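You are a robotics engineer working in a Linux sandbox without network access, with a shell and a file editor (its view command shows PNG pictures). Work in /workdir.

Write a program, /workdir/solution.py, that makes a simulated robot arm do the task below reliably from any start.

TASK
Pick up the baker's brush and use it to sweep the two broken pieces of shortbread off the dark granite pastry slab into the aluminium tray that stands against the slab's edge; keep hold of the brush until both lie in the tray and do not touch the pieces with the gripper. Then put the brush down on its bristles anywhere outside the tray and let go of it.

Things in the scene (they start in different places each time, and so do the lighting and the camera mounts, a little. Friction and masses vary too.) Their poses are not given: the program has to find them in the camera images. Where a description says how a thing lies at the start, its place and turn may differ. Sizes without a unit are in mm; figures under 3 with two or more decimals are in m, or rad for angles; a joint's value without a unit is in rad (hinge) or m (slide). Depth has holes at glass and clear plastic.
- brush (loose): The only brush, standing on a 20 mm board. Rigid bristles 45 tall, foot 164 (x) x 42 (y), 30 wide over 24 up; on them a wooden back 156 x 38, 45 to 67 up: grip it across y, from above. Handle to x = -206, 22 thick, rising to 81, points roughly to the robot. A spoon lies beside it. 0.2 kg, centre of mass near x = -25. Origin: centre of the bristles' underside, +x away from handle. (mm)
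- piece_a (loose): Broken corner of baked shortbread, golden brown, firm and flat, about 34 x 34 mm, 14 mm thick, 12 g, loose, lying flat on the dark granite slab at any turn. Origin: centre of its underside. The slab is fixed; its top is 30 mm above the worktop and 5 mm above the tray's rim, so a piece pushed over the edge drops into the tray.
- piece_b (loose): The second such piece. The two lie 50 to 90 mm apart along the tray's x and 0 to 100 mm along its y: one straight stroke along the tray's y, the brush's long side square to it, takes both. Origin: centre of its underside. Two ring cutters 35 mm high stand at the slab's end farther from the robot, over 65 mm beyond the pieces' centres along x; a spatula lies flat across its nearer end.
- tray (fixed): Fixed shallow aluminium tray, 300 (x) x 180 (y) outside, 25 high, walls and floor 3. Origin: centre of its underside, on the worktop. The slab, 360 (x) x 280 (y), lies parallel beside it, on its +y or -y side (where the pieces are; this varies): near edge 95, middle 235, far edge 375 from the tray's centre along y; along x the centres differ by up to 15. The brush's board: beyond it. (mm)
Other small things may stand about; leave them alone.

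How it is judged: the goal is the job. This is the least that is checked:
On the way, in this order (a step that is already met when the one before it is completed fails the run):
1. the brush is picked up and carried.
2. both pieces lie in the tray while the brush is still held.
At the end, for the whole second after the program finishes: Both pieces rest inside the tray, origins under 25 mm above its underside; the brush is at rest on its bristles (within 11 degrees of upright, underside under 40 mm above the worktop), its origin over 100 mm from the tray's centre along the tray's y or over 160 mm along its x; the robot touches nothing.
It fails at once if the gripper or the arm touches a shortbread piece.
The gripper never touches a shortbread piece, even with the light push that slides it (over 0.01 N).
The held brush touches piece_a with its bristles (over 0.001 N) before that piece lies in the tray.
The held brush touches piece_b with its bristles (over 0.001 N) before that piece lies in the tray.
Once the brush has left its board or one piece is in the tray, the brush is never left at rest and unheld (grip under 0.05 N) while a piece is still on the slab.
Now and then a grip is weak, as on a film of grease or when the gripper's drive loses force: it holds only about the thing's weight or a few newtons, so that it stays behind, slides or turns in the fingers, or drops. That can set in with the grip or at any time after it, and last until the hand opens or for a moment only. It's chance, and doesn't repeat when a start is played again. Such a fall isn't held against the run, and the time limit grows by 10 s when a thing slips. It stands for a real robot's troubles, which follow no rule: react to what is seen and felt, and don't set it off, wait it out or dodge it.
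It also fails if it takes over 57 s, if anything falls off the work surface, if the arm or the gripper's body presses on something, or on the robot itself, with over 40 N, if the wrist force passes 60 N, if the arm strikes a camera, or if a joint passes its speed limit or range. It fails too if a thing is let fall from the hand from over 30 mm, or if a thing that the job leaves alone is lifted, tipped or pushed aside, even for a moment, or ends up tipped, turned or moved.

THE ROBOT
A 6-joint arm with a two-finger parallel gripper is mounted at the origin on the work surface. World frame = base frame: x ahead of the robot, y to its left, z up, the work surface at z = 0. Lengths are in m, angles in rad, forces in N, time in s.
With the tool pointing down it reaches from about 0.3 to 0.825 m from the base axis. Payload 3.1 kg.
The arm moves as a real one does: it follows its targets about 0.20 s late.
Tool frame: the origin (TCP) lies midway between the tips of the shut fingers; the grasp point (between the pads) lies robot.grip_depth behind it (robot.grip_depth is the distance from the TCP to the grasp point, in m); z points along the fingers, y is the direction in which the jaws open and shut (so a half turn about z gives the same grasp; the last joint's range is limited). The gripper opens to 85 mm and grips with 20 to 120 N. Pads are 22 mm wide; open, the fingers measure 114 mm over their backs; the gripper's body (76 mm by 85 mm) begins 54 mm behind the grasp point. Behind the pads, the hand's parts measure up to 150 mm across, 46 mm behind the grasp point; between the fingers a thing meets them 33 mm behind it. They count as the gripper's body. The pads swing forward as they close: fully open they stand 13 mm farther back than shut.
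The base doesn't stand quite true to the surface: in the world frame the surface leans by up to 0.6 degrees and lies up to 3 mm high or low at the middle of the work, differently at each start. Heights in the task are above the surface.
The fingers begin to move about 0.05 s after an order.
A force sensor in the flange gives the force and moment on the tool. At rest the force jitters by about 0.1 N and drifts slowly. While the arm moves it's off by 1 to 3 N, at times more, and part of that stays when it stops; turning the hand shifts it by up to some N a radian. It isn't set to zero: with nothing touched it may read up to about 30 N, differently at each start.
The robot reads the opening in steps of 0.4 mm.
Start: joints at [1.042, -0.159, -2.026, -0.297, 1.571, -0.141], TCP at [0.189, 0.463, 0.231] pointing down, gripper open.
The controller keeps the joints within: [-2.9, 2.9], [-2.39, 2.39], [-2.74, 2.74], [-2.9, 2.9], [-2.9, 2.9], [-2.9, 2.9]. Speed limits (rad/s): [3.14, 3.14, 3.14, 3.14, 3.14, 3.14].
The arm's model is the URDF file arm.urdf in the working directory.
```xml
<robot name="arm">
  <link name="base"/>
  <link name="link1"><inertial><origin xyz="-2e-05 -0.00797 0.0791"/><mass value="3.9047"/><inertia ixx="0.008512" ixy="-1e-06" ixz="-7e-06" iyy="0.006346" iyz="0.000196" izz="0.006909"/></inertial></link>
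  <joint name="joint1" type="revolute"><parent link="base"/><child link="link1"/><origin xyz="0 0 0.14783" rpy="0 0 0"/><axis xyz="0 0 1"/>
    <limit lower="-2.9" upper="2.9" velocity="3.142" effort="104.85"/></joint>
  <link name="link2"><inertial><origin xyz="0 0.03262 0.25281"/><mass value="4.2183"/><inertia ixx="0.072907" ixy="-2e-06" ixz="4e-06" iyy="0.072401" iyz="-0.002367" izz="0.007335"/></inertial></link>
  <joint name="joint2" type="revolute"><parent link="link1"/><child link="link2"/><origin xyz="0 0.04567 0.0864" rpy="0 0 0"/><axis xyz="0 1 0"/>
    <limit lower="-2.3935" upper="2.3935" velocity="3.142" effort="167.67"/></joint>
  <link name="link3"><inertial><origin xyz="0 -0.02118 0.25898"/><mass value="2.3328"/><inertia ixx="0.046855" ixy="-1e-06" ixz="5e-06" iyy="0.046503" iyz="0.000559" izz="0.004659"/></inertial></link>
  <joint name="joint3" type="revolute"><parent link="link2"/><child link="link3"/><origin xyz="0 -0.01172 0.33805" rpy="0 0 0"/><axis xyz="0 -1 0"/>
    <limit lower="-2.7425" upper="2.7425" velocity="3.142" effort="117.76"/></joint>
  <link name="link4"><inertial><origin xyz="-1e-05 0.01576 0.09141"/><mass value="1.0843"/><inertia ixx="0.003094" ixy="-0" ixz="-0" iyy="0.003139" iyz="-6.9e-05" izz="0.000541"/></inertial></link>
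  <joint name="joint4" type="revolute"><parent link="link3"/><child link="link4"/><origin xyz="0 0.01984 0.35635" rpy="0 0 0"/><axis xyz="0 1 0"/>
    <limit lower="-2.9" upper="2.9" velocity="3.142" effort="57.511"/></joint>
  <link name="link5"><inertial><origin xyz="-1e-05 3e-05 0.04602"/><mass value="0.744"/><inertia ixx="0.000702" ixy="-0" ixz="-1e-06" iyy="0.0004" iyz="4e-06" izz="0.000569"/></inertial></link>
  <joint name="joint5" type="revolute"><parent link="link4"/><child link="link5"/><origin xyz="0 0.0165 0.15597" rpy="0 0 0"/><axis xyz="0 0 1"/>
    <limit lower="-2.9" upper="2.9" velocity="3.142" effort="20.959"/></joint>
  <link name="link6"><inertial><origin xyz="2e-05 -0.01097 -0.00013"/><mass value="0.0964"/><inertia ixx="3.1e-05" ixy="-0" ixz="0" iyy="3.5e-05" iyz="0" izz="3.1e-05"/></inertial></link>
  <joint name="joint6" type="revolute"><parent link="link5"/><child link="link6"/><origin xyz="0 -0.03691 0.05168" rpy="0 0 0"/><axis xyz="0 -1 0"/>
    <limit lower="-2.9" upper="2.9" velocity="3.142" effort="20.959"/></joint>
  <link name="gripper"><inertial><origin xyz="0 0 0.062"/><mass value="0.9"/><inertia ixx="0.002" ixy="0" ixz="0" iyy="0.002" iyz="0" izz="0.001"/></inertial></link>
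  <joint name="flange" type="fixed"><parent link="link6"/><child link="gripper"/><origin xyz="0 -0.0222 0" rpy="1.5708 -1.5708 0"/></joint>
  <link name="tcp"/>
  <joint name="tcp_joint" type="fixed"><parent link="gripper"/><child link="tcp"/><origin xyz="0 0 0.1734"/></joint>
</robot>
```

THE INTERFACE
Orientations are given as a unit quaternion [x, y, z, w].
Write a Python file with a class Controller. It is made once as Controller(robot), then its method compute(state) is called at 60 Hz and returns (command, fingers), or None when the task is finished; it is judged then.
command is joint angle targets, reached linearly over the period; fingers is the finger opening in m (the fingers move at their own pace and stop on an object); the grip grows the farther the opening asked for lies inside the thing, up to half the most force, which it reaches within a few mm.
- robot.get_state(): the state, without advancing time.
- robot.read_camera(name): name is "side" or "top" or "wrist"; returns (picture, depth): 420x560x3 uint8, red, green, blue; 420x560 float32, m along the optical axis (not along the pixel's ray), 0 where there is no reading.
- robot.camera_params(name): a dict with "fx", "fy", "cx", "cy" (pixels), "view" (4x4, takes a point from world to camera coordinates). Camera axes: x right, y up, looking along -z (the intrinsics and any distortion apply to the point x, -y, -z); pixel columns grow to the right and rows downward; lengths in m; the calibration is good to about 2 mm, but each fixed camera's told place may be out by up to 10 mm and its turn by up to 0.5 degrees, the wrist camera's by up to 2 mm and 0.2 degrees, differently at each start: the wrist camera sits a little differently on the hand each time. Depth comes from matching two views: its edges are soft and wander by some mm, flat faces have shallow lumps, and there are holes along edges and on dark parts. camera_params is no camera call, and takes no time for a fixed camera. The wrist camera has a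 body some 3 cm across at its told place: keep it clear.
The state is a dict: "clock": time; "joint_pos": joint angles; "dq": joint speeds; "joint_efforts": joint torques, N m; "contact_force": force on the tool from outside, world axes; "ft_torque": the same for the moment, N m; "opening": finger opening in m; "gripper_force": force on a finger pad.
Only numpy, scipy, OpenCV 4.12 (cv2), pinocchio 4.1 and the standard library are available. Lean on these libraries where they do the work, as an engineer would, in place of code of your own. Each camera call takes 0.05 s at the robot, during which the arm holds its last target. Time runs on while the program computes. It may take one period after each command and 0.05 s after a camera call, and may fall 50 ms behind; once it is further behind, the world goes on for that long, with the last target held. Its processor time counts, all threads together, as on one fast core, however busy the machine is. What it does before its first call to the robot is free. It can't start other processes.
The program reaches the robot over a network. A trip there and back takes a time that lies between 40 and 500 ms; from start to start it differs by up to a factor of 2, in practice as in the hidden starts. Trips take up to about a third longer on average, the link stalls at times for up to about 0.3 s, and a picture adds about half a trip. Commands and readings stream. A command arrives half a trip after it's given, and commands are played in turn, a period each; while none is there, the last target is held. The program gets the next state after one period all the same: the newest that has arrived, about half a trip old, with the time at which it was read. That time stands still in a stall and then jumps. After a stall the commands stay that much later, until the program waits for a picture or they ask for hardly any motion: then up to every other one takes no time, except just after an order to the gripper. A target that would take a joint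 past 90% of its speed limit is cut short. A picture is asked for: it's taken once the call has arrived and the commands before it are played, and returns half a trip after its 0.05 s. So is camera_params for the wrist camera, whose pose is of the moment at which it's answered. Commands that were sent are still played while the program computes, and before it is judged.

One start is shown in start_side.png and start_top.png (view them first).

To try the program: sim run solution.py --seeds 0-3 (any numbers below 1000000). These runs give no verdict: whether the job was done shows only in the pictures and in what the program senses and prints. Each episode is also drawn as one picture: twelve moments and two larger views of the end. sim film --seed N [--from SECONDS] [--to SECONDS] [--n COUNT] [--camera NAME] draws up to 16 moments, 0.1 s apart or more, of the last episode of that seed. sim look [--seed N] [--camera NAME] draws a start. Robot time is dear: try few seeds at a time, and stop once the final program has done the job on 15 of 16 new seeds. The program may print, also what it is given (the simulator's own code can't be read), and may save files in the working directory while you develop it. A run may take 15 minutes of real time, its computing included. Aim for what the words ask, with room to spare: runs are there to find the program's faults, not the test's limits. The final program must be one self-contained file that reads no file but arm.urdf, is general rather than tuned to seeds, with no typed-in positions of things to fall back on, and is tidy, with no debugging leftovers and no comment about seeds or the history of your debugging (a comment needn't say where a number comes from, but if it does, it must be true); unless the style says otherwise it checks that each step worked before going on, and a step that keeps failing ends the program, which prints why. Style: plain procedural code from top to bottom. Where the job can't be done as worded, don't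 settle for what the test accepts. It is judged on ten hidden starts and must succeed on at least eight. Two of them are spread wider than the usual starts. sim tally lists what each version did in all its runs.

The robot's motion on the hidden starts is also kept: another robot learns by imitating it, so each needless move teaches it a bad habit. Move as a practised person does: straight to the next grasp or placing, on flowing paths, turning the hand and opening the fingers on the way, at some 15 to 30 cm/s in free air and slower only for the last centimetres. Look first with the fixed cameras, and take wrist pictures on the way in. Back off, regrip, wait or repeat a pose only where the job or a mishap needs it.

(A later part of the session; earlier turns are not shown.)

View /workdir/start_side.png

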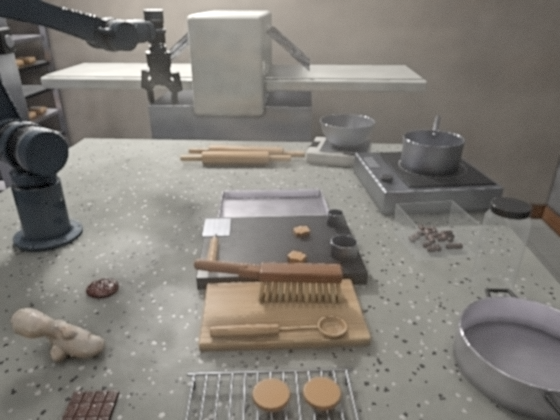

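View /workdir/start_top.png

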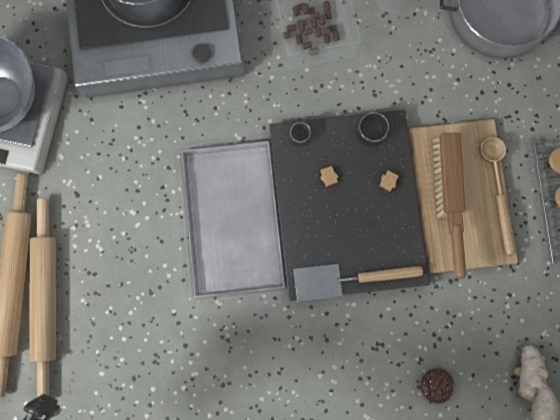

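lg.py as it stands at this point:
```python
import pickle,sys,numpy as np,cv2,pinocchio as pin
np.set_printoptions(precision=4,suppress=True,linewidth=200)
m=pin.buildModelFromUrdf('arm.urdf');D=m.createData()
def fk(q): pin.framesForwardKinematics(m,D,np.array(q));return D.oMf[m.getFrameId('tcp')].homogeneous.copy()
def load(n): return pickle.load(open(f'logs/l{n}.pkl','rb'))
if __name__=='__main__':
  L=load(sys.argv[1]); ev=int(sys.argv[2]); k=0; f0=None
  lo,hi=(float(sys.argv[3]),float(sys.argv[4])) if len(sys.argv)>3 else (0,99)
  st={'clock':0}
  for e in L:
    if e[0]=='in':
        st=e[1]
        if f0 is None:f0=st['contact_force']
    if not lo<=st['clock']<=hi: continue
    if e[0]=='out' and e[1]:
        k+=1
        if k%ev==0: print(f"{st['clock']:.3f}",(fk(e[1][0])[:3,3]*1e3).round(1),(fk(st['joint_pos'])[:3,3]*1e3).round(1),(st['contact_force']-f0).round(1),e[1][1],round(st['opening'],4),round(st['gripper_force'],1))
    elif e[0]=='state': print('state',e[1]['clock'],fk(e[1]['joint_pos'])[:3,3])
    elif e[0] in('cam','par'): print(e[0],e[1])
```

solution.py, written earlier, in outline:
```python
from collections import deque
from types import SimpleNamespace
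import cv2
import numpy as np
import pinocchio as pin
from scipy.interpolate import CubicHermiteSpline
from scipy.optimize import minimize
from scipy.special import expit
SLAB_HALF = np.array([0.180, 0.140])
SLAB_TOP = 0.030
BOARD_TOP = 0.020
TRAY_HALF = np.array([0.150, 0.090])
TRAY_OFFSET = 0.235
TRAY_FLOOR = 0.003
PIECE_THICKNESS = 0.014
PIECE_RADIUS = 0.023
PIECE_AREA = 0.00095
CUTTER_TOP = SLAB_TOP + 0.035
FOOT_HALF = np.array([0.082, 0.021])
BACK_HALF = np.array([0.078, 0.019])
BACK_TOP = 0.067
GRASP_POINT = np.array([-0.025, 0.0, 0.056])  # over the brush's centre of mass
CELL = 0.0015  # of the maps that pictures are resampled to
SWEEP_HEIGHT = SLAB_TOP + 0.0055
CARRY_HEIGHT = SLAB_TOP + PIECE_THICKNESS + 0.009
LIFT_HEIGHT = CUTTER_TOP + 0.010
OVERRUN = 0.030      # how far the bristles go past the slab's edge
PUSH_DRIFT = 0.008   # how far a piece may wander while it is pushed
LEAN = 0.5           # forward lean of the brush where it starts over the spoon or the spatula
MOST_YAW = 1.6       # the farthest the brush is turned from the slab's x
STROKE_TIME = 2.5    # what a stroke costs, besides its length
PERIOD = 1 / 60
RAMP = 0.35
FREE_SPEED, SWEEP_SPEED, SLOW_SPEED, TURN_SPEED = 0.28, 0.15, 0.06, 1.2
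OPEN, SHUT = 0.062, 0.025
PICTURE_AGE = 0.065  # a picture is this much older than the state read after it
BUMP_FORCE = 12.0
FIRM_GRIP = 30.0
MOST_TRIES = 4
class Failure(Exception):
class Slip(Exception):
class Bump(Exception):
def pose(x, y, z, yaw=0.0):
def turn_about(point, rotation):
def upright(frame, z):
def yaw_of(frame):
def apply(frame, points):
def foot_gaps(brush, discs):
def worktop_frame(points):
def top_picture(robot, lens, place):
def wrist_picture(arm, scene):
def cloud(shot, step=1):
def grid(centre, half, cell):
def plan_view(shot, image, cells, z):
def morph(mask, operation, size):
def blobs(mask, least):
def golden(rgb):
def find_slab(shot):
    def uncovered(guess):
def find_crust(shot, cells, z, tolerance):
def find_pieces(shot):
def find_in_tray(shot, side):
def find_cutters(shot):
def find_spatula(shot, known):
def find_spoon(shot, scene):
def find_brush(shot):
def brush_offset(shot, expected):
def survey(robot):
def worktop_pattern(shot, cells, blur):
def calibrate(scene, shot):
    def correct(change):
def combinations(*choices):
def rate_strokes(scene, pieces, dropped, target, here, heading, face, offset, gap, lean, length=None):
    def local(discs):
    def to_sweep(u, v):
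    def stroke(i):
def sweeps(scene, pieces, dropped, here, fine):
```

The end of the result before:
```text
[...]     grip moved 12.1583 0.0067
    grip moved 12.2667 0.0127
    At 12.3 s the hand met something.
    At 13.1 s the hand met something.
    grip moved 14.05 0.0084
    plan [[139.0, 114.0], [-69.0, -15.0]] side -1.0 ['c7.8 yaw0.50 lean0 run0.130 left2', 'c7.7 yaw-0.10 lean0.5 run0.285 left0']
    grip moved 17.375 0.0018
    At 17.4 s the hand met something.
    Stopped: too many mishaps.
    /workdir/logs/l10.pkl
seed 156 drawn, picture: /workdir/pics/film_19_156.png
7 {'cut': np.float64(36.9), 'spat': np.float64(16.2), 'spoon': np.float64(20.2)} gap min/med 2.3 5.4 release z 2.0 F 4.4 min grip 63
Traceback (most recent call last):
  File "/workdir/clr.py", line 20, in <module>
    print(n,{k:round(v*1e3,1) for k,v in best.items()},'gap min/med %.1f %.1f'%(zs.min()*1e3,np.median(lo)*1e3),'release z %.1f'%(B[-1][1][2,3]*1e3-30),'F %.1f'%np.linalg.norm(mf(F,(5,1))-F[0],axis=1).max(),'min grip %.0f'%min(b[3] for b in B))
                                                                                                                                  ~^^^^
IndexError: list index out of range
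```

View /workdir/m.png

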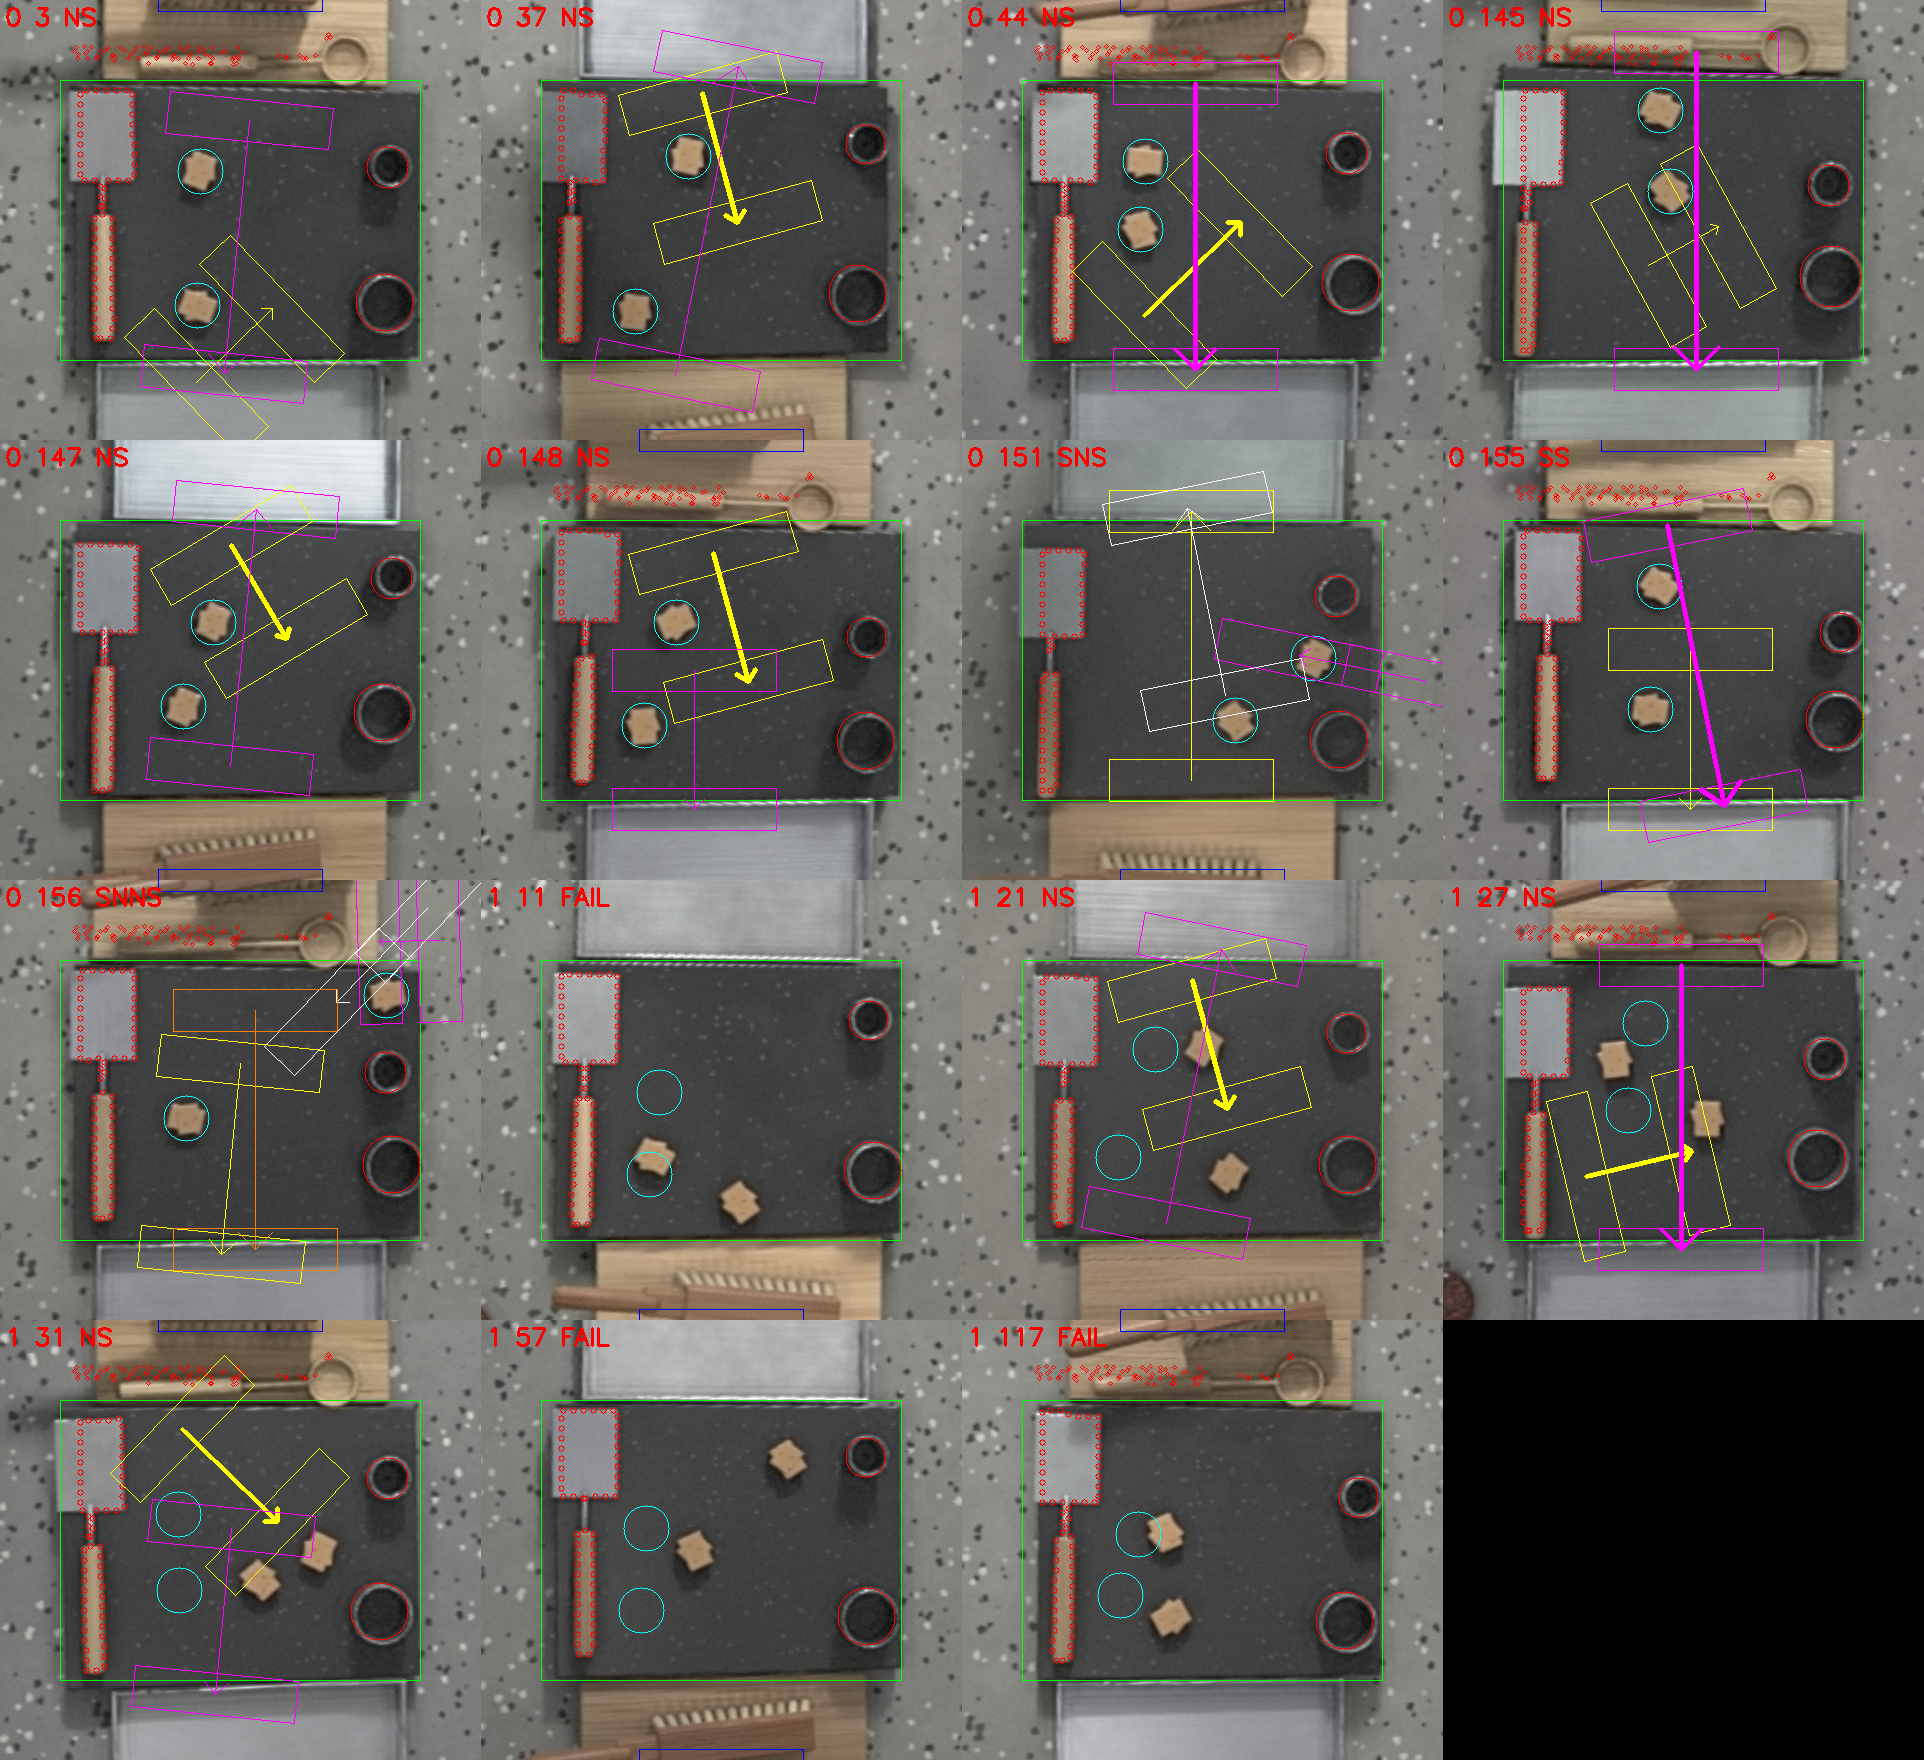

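```bash
cd /workdir; python3 clr.py 7 9 10; python3 lg.py 10 3 5.6 8; python3 lg.py 9 6 9 13
```

View /workdir/pics/film_19_156.png

View /workdir/m.png

```text
7 {'cut': np.float64(36.9), 'spat': np.float64(16.2), 'spoon': np.float64(20.2)} gap min/med 2.3 5.4 release z 2.0 F 4.4 min grip 63
9 {'cut': np.float64(20.8), 'spat': np.float64(26.1), 'spoon': np.float64(9.5)} gap min/med 0.0 5.4 release z 2.2 F 6.0 min grip 63
10 {'cut': np.float64(48.4), 'spat': np.float64(165.3), 'spoon': np.float64(24.4)} gap min/med 25.1 33.5 release z 19.0 F 50.3 min grip 62
5.625 [646.  240.  106.1] [584.8 276.6 115. ] [-3.1  2.1 -2. ] 0.025 0.037 62.5
5.675 [658.6 234.1 105. ] [595.  270.2 113.9] [-1.4 -0.6 -2.3] 0.025 0.037 62.5
5.733 [671.3 228.3 103.9] [607.8 264.  113. ] [-0.8 -0.1 -2.3] 0.025 0.037 62.5
5.775 [684.  222.4 102.7] [617.4 259.8 112.3] [-1.6  0.2 -1.7] 0.025 0.037 62.5
5.825 [696.7 216.6 101.6] [629.3 254.7 111.3] [-2.2  0.9 -1.3] 0.025 0.037 62.5
5.883 [709.3 210.8 100.5] [643.5 248.3 110. ] [-1.7 -1.2 -1.6] 0.025 0.037 62.5
5.933 [722.  204.9  99.4] [656.  242.6 108.9] [-2.  -0.8 -1.6] 0.025 0.037 62.5
5.983 [734.7 199.1  98.3] [668.6 236.9 107.8] [-1.6 -0.4 -1.4] 0.025 0.037 62.5
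6.008 [747.1 193.3  97.2] [675.  234.1 107.3] [-1.5 -0.8 -1. ] 0.025 0.037 62.5
6.083 [758.4 188.1  96.2] [694.  225.5 105.6] [-1.6 -0.6 -0.7] 0.025 0.037 62.5
6.133 [767.5 183.9  95.4] [706.2 219.6 104.4] [-0.4 -0.1 -0.9] 0.025 0.037 62.5
6.175 [774.  180.9  94.8] [715.4 214.5 103.5] [ 0.1 -0.2 -0.8] 0.025 0.037 62.5
6.233 [777.8 179.1  94.5] [728.3 207.3 102.4] [-0.4 -0.8 -1.8] 0.025 0.037 62.5
6.267 [779.5 178.4  94.3] [735.6 203.2 101.8] [-0.5  0.8 -1.6] 0.025 0.037 62.5
6.325 [779.7 178.3  94.3] [747.9 196.  100.7] [-0.8 -0.1 -1.1] 0.025 0.037 62.5
cam wrist
state 6.5083 [0.7648 0.19   0.0906]
cam wrist
state 6.6333 [0.7706 0.1908 0.0944]
6.650 [779.7 178.3  94.3] [771.2 191.   94.9] [-46.   -7.4  15.5] 0.025 0.037 65.5
6.683 [771.6 191.3  95.4] [772.1 191.2  95.8] [-41.9  -5.9  19.5] 0.025 0.037 65.4
6.750 [771.6 191.3  95.4] [772.8 191.4  96.6] [-47.5  -6.   20.2] 0.025 0.037 65.8
6.800 [771.6 191.3  95.4] [772.7 191.4  96.4] [-43.3  -5.4  18.4] 0.025 0.037 65.6
6.842 [771.6 191.3  95.4] [772.5 191.5  96.3] [-39.   -7.3  16.6] 0.025 0.037 65.3
6.900 [771.6 191.3  95.4] [772.3 191.5  96.2] [-33.4  -6.6  14.9] 0.025 0.037 65.0
6.950 [771.6 191.3  95.4] [772.  192.2  96.1] [-31.7  -7.4  14.2] 0.025 0.037 64.9
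6.992 [771.6 191.3  95.4] [772.  192.3  96.1] [-30.   -8.7  14. ] 0.025 0.037 64.8
7.050 [771.5 191.3  95.5] [771.9 192.2  96.1] [-30.3  -7.2  14.1] 0.025 0.037 64.9
7.100 [771.2 191.2  96.2] [771.9 192.3  96.1] [-29.4  -7.8  14. ] 0.025 0.037 64.8
7.150 [770.6 190.9  97.8] [771.9 192.3  96.1] [-29.7  -7.5  14.1] 0.025 0.037 64.8
7.192 [769.4 190.4 100.5] [771.9 192.2  96.1] [-26.3  -6.7  11.4] 0.025 0.037 64.6
7.250 [767.9 189.8 104.2] [771.4 192.1  95.6] [-14.7  -4.1   6.2] 0.025 0.037 63.9
7.292 [771.3 192.   95.5] [771.2 192.   95.4] [-8.4 -2.6  2. ] 0.025 0.037 63.4
7.342 [771.3 192.   95.5] [770.5 191.9  94.9] [-4.2 -0.7 -2.8] 0.025 0.037 62.9
7.400 [771.3 192.   95.5] [769.6 191.8  95.3] [-3.5 -0.5 -1.6] 0.025 0.037 62.8
7.450 [771.3 192.   95.5] [769.7 191.8  95.9] [-5.3 -0.9 -0.2] 0.025 0.037 62.9
7.492 [771.3 192.   95.5] [769.5 191.9  95.9] [-1.8 -0.4 -3. ] 0.025 0.037 62.8
7.550 [771.3 192.   95.5] [770.1 192.   97.6] [-6.  -0.5 -2. ] 0.025 0.037 62.8
7.600 [771.3 192.   95.5] [770.3 192.   98.1] [-8.9 -1.9  0.1] 0.025 0.037 63.1
7.650 [771.2 192.   95.6] [770.5 192.1  98.2] [-8.7 -1.5  0.2] 0.025 0.037 63.1
7.700 [770.9 191.9  96.2] [770.6 192.2  98.2] [-8.5 -2.2  0.4] 0.025 0.037 63.1
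7.750 [770.3 191.6  97.8] [770.7 192.3  98.1] [-8.1 -2.1  0.2] 0.025 0.037 63.1
7.792 [769.1 191.1 100.6] [770.7 192.3  98.1] [-8.1 -1.8 -0.1] 0.025 0.037 63.1
7.850 [767.6 190.4 104.2] [770.6 192.3  98. ] [-7.9 -1.9 -0.3] 0.025 0.037 63.1
7.892 [766.  189.6 108.1] [770.8 192.4  98. ] [-13.   -3.    2.6] 0.025 0.037 63.3
7.942 [764.6 189.  111.6] [770.3 192.4  96.9] [-6.5 -2.9 -1.5] 0.025 0.037 63.0
7.992 [763.6 188.5 114. ] [769.3 193.   96.4] [-4.5 -1.3 -3. ] 0.025 0.037 62.8
9.250 [485.2  28.4  90.9] [485.3 -30.8  91.5] [ 1.2 -3.1 -2.6] 0.025 0.037 62.6
9.350 [484.9  42.7  90.5] [485.7 -24.8  91.7] [ 1.3 -3.  -2.1] 0.025 0.037 62.6
9.442 [484.6  57.   90.1] [485.4 -15.5  91.2] [ 0.9 -2.6 -2.7] 0.025 0.037 62.6
9.550 [484.3  70.5  89.8] [485.1  -2.   90.7] [ 0.8 -2.  -2. ] 0.025 0.037 62.6
9.633 [484.1  79.5  89.5] [484.9   9.3  90.5] [ 1.5 -1.8 -2.8] 0.025 0.037 62.6
9.750 [484.   82.9  89.4] [485.2  25.5  91.6] [-0.5 -1.7 -3. ] 0.025 0.037 62.6
cam wrist
state 10.3083 [0.4824 0.0799 0.0895]
10.458 [484.   83.1  89.4] [483.3  81.8  89.6] [ 1.5 -0.6 -1.9] 0.025 0.037 62.6
10.567 [480.4  82.7  89.4] [483.6  82.4  89.4] [ 1.4 -1.  -1.8] 0.025 0.037 62.6
10.667 [473.1  81.8  89.4] [483.4  82.7  89.2] [ 1.3 -0.8 -1.8] 0.025 0.037 62.6
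10.767 [467.1  81.2  89.4] [481.7  83.   88.6] [ 1.3 -0.6 -3.2] 0.025 0.037 62.6
cam wrist
state 10.9917 [0.471  0.083  0.0899]
10.867 [466.1  81.   89.4] [477.8  83.4  90.2] [ 1.5 -0.5 -2.1] 0.025 0.037 62.6
11.225 [466.1  81.   89.4] [466.9  81.7  89.7] [ 1.5 -0.4 -2. ] 0.025 0.037 62.6
11.325 [466.   81.   89.4] [466.5  81.4  89.6] [ 1.7 -0.2 -2. ] 0.025 0.037 62.6
11.425 [466.   81.   89.4] [466.3  81.2  89.5] [ 1.7  0.1 -2. ] 0.025 0.037 62.6
cam wrist
state 11.8333 [0.4659 0.0811 0.0892]
11.867 [466.   81.   89.3] [465.9  81.1  89.2] [ 1.4 -0.4 -2.3] 0.025 0.037 62.6
11.967 [466.1  81.   87.2] [465.9  81.1  89.2] [ 1.5 -0.2 -1.9] 0.025 0.037 62.6
12.067 [466.1  81.1  83.7] [465.9  81.1  89.2] [ 1.3 -0.3 -1.9] 0.025 0.037 62.6
12.175 [466.1  81.   81.2] [465.9  81.   89.2] [ 1.  -0.6 -1.8] 0.025 0.037 62.6
12.267 [465.9  78.9  80.8] [466.3  80.9  87.9] [ 1.5 -0.4 -2.2] 0.025 0.037 62.6
12.375 [465.4  71.2  80.9] [466.1  81.   84.5] [ 1.1 -0.3 -1.9] 0.025 0.037 62.6
12.475 [464.4  58.1  80.9] [465.8  80.   82.4] [ 1.1 -0.2 -1.6] 0.025 0.037 62.6
12.575 [463.3  43.1  80.9] [466.4  76.3  82.3] [ 1.7  0.1 -1.2] 0.025 0.037 62.6
12.667 [462.2  28.1  80.8] [463.4  71.1  78.6] [ 1.2  0.2 -2.8] 0.025 0.037 62.6
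12.767 [461.1  13.2  80.7] [460.7  59.   76.5] [ 1.   0.1 -2.3] 0.025 0.037 62.6
12.858 [460.   -1.8  80.6] [460.9  44.9  77.4] [ 0.5 -0.1 -2. ] 0.025 0.037 62.6
12.967 [458.8 -16.7  80.4] [461.1  28.   78.9] [ 1.2 -0.3 -2.5] 0.025 0.037 62.6
```

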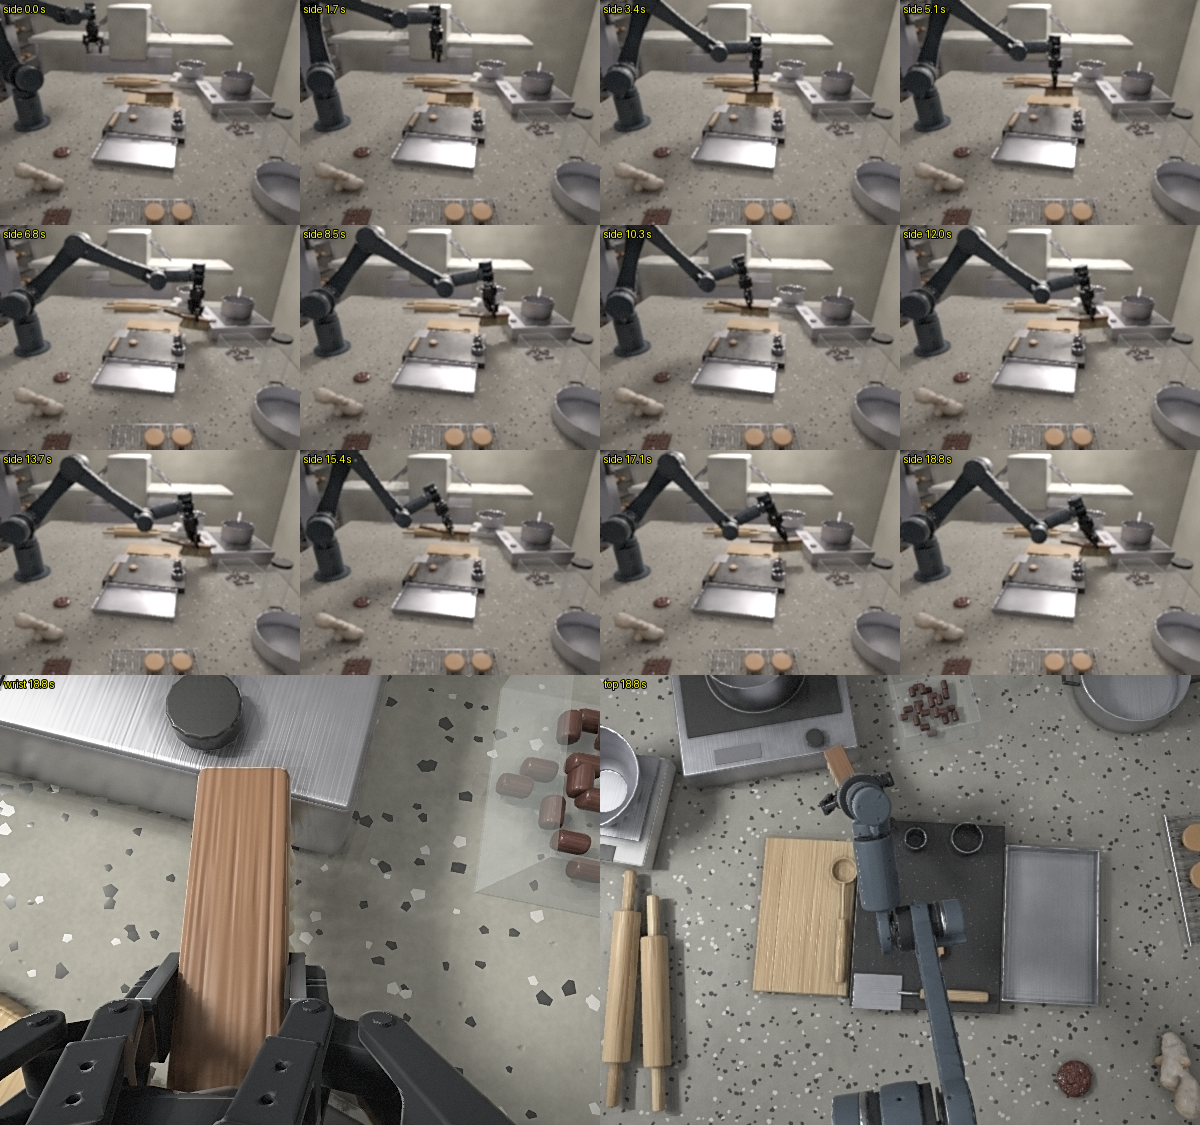

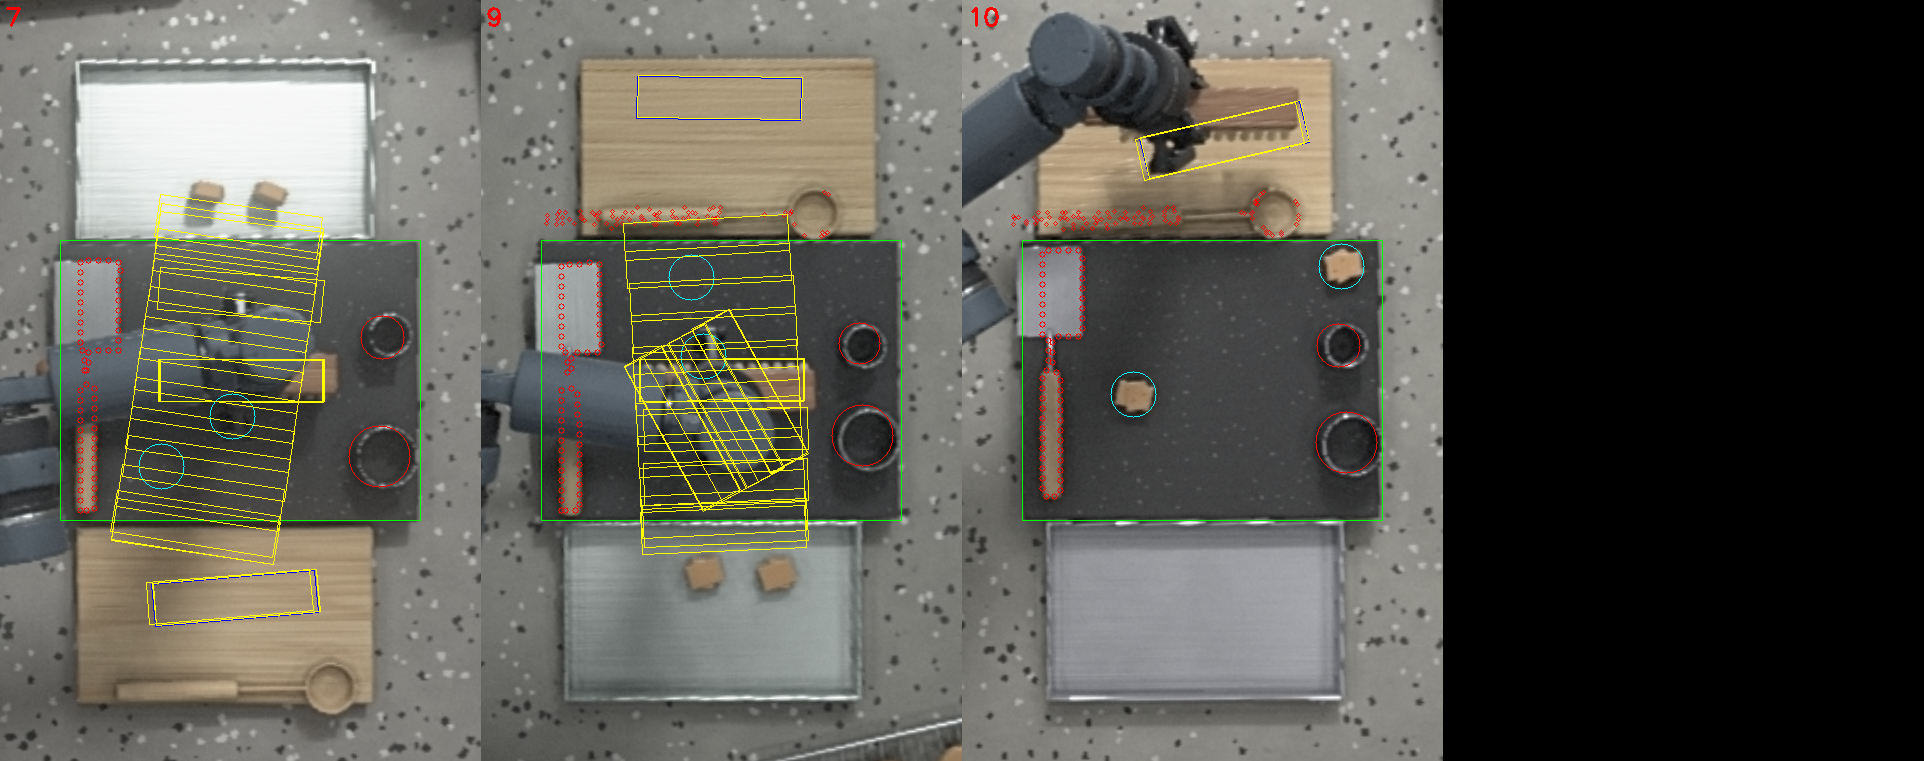

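```bash
cd /workdir; python3 - <<'E'
from lg import *; import solution as S,t1
from types import SimpleNamespace as NS
L=load(9); W=[e[2][0][...,::-1] for e in L if e[0]=='cam' and e[1]=='wrist']
print([e[1]['strokes'] for e in L if e[0]=='plan'][0])
sc=NS(**load(8)[-1][1]); print(sc.pieces,sc.obstacles[2:60][sc.obstacles[2:60,0]>-.15].round(3)[::3])
cv2.imwrite('m.png',np.vstack([np.hstack(W[2:5]),np.hstack([W[5],W[6],cv2.resize(t1.draw(sc)[200:560],(560,420))])]))
E
```

View /workdir/m.png

```text
[namespace(cost=np.float64(7.972159612827376), start=array([-0.0392, -0.0491]), end=array([ 0.0309, -0.0104]), yaw=np.float64(-1.0666666666666669), lean=np.float64(0.0), ahead=array([0.8756, 0.483 ]), run=np.float64(0.08000000000000002), left_over=array([[-0.0299,  0.1028,  0.023 ],
       [ 0.0389,  0.0557,  0.031 ]]), dropped=[]), namespace(cost=np.float64(10.275784115120638), start=array([0.0061, 0.1608]), end=array([ 0.0061, -0.149 ]), yaw=np.float64(0.0), lean=np.float64(0.5), ahead=array([ 0., -1.]), run=np.float64(0.3098198874296446), left_over=array([], shape=(0, 3), dtype=float64), dropped=[np.float64(-0.02989024390243878), np.float64(0.03891653019674278)])]
[[-0.0768 -0.0071  0.023 ]
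 [-0.0735  0.0623  0.023 ]] [[-0.144  0.13   0.003  0.035]
 [-0.122  0.122  0.003  0.035]
 [-0.122  0.092  0.003  0.035]
 [-0.122  0.062  0.003  0.035]
 [-0.132  0.04   0.003  0.052]
 [-0.144 -0.008  0.003  0.052]
 [-0.144 -0.038  0.003  0.052]
 [-0.144 -0.068  0.003  0.052]
 [-0.144 -0.098  0.003  0.052]]
```

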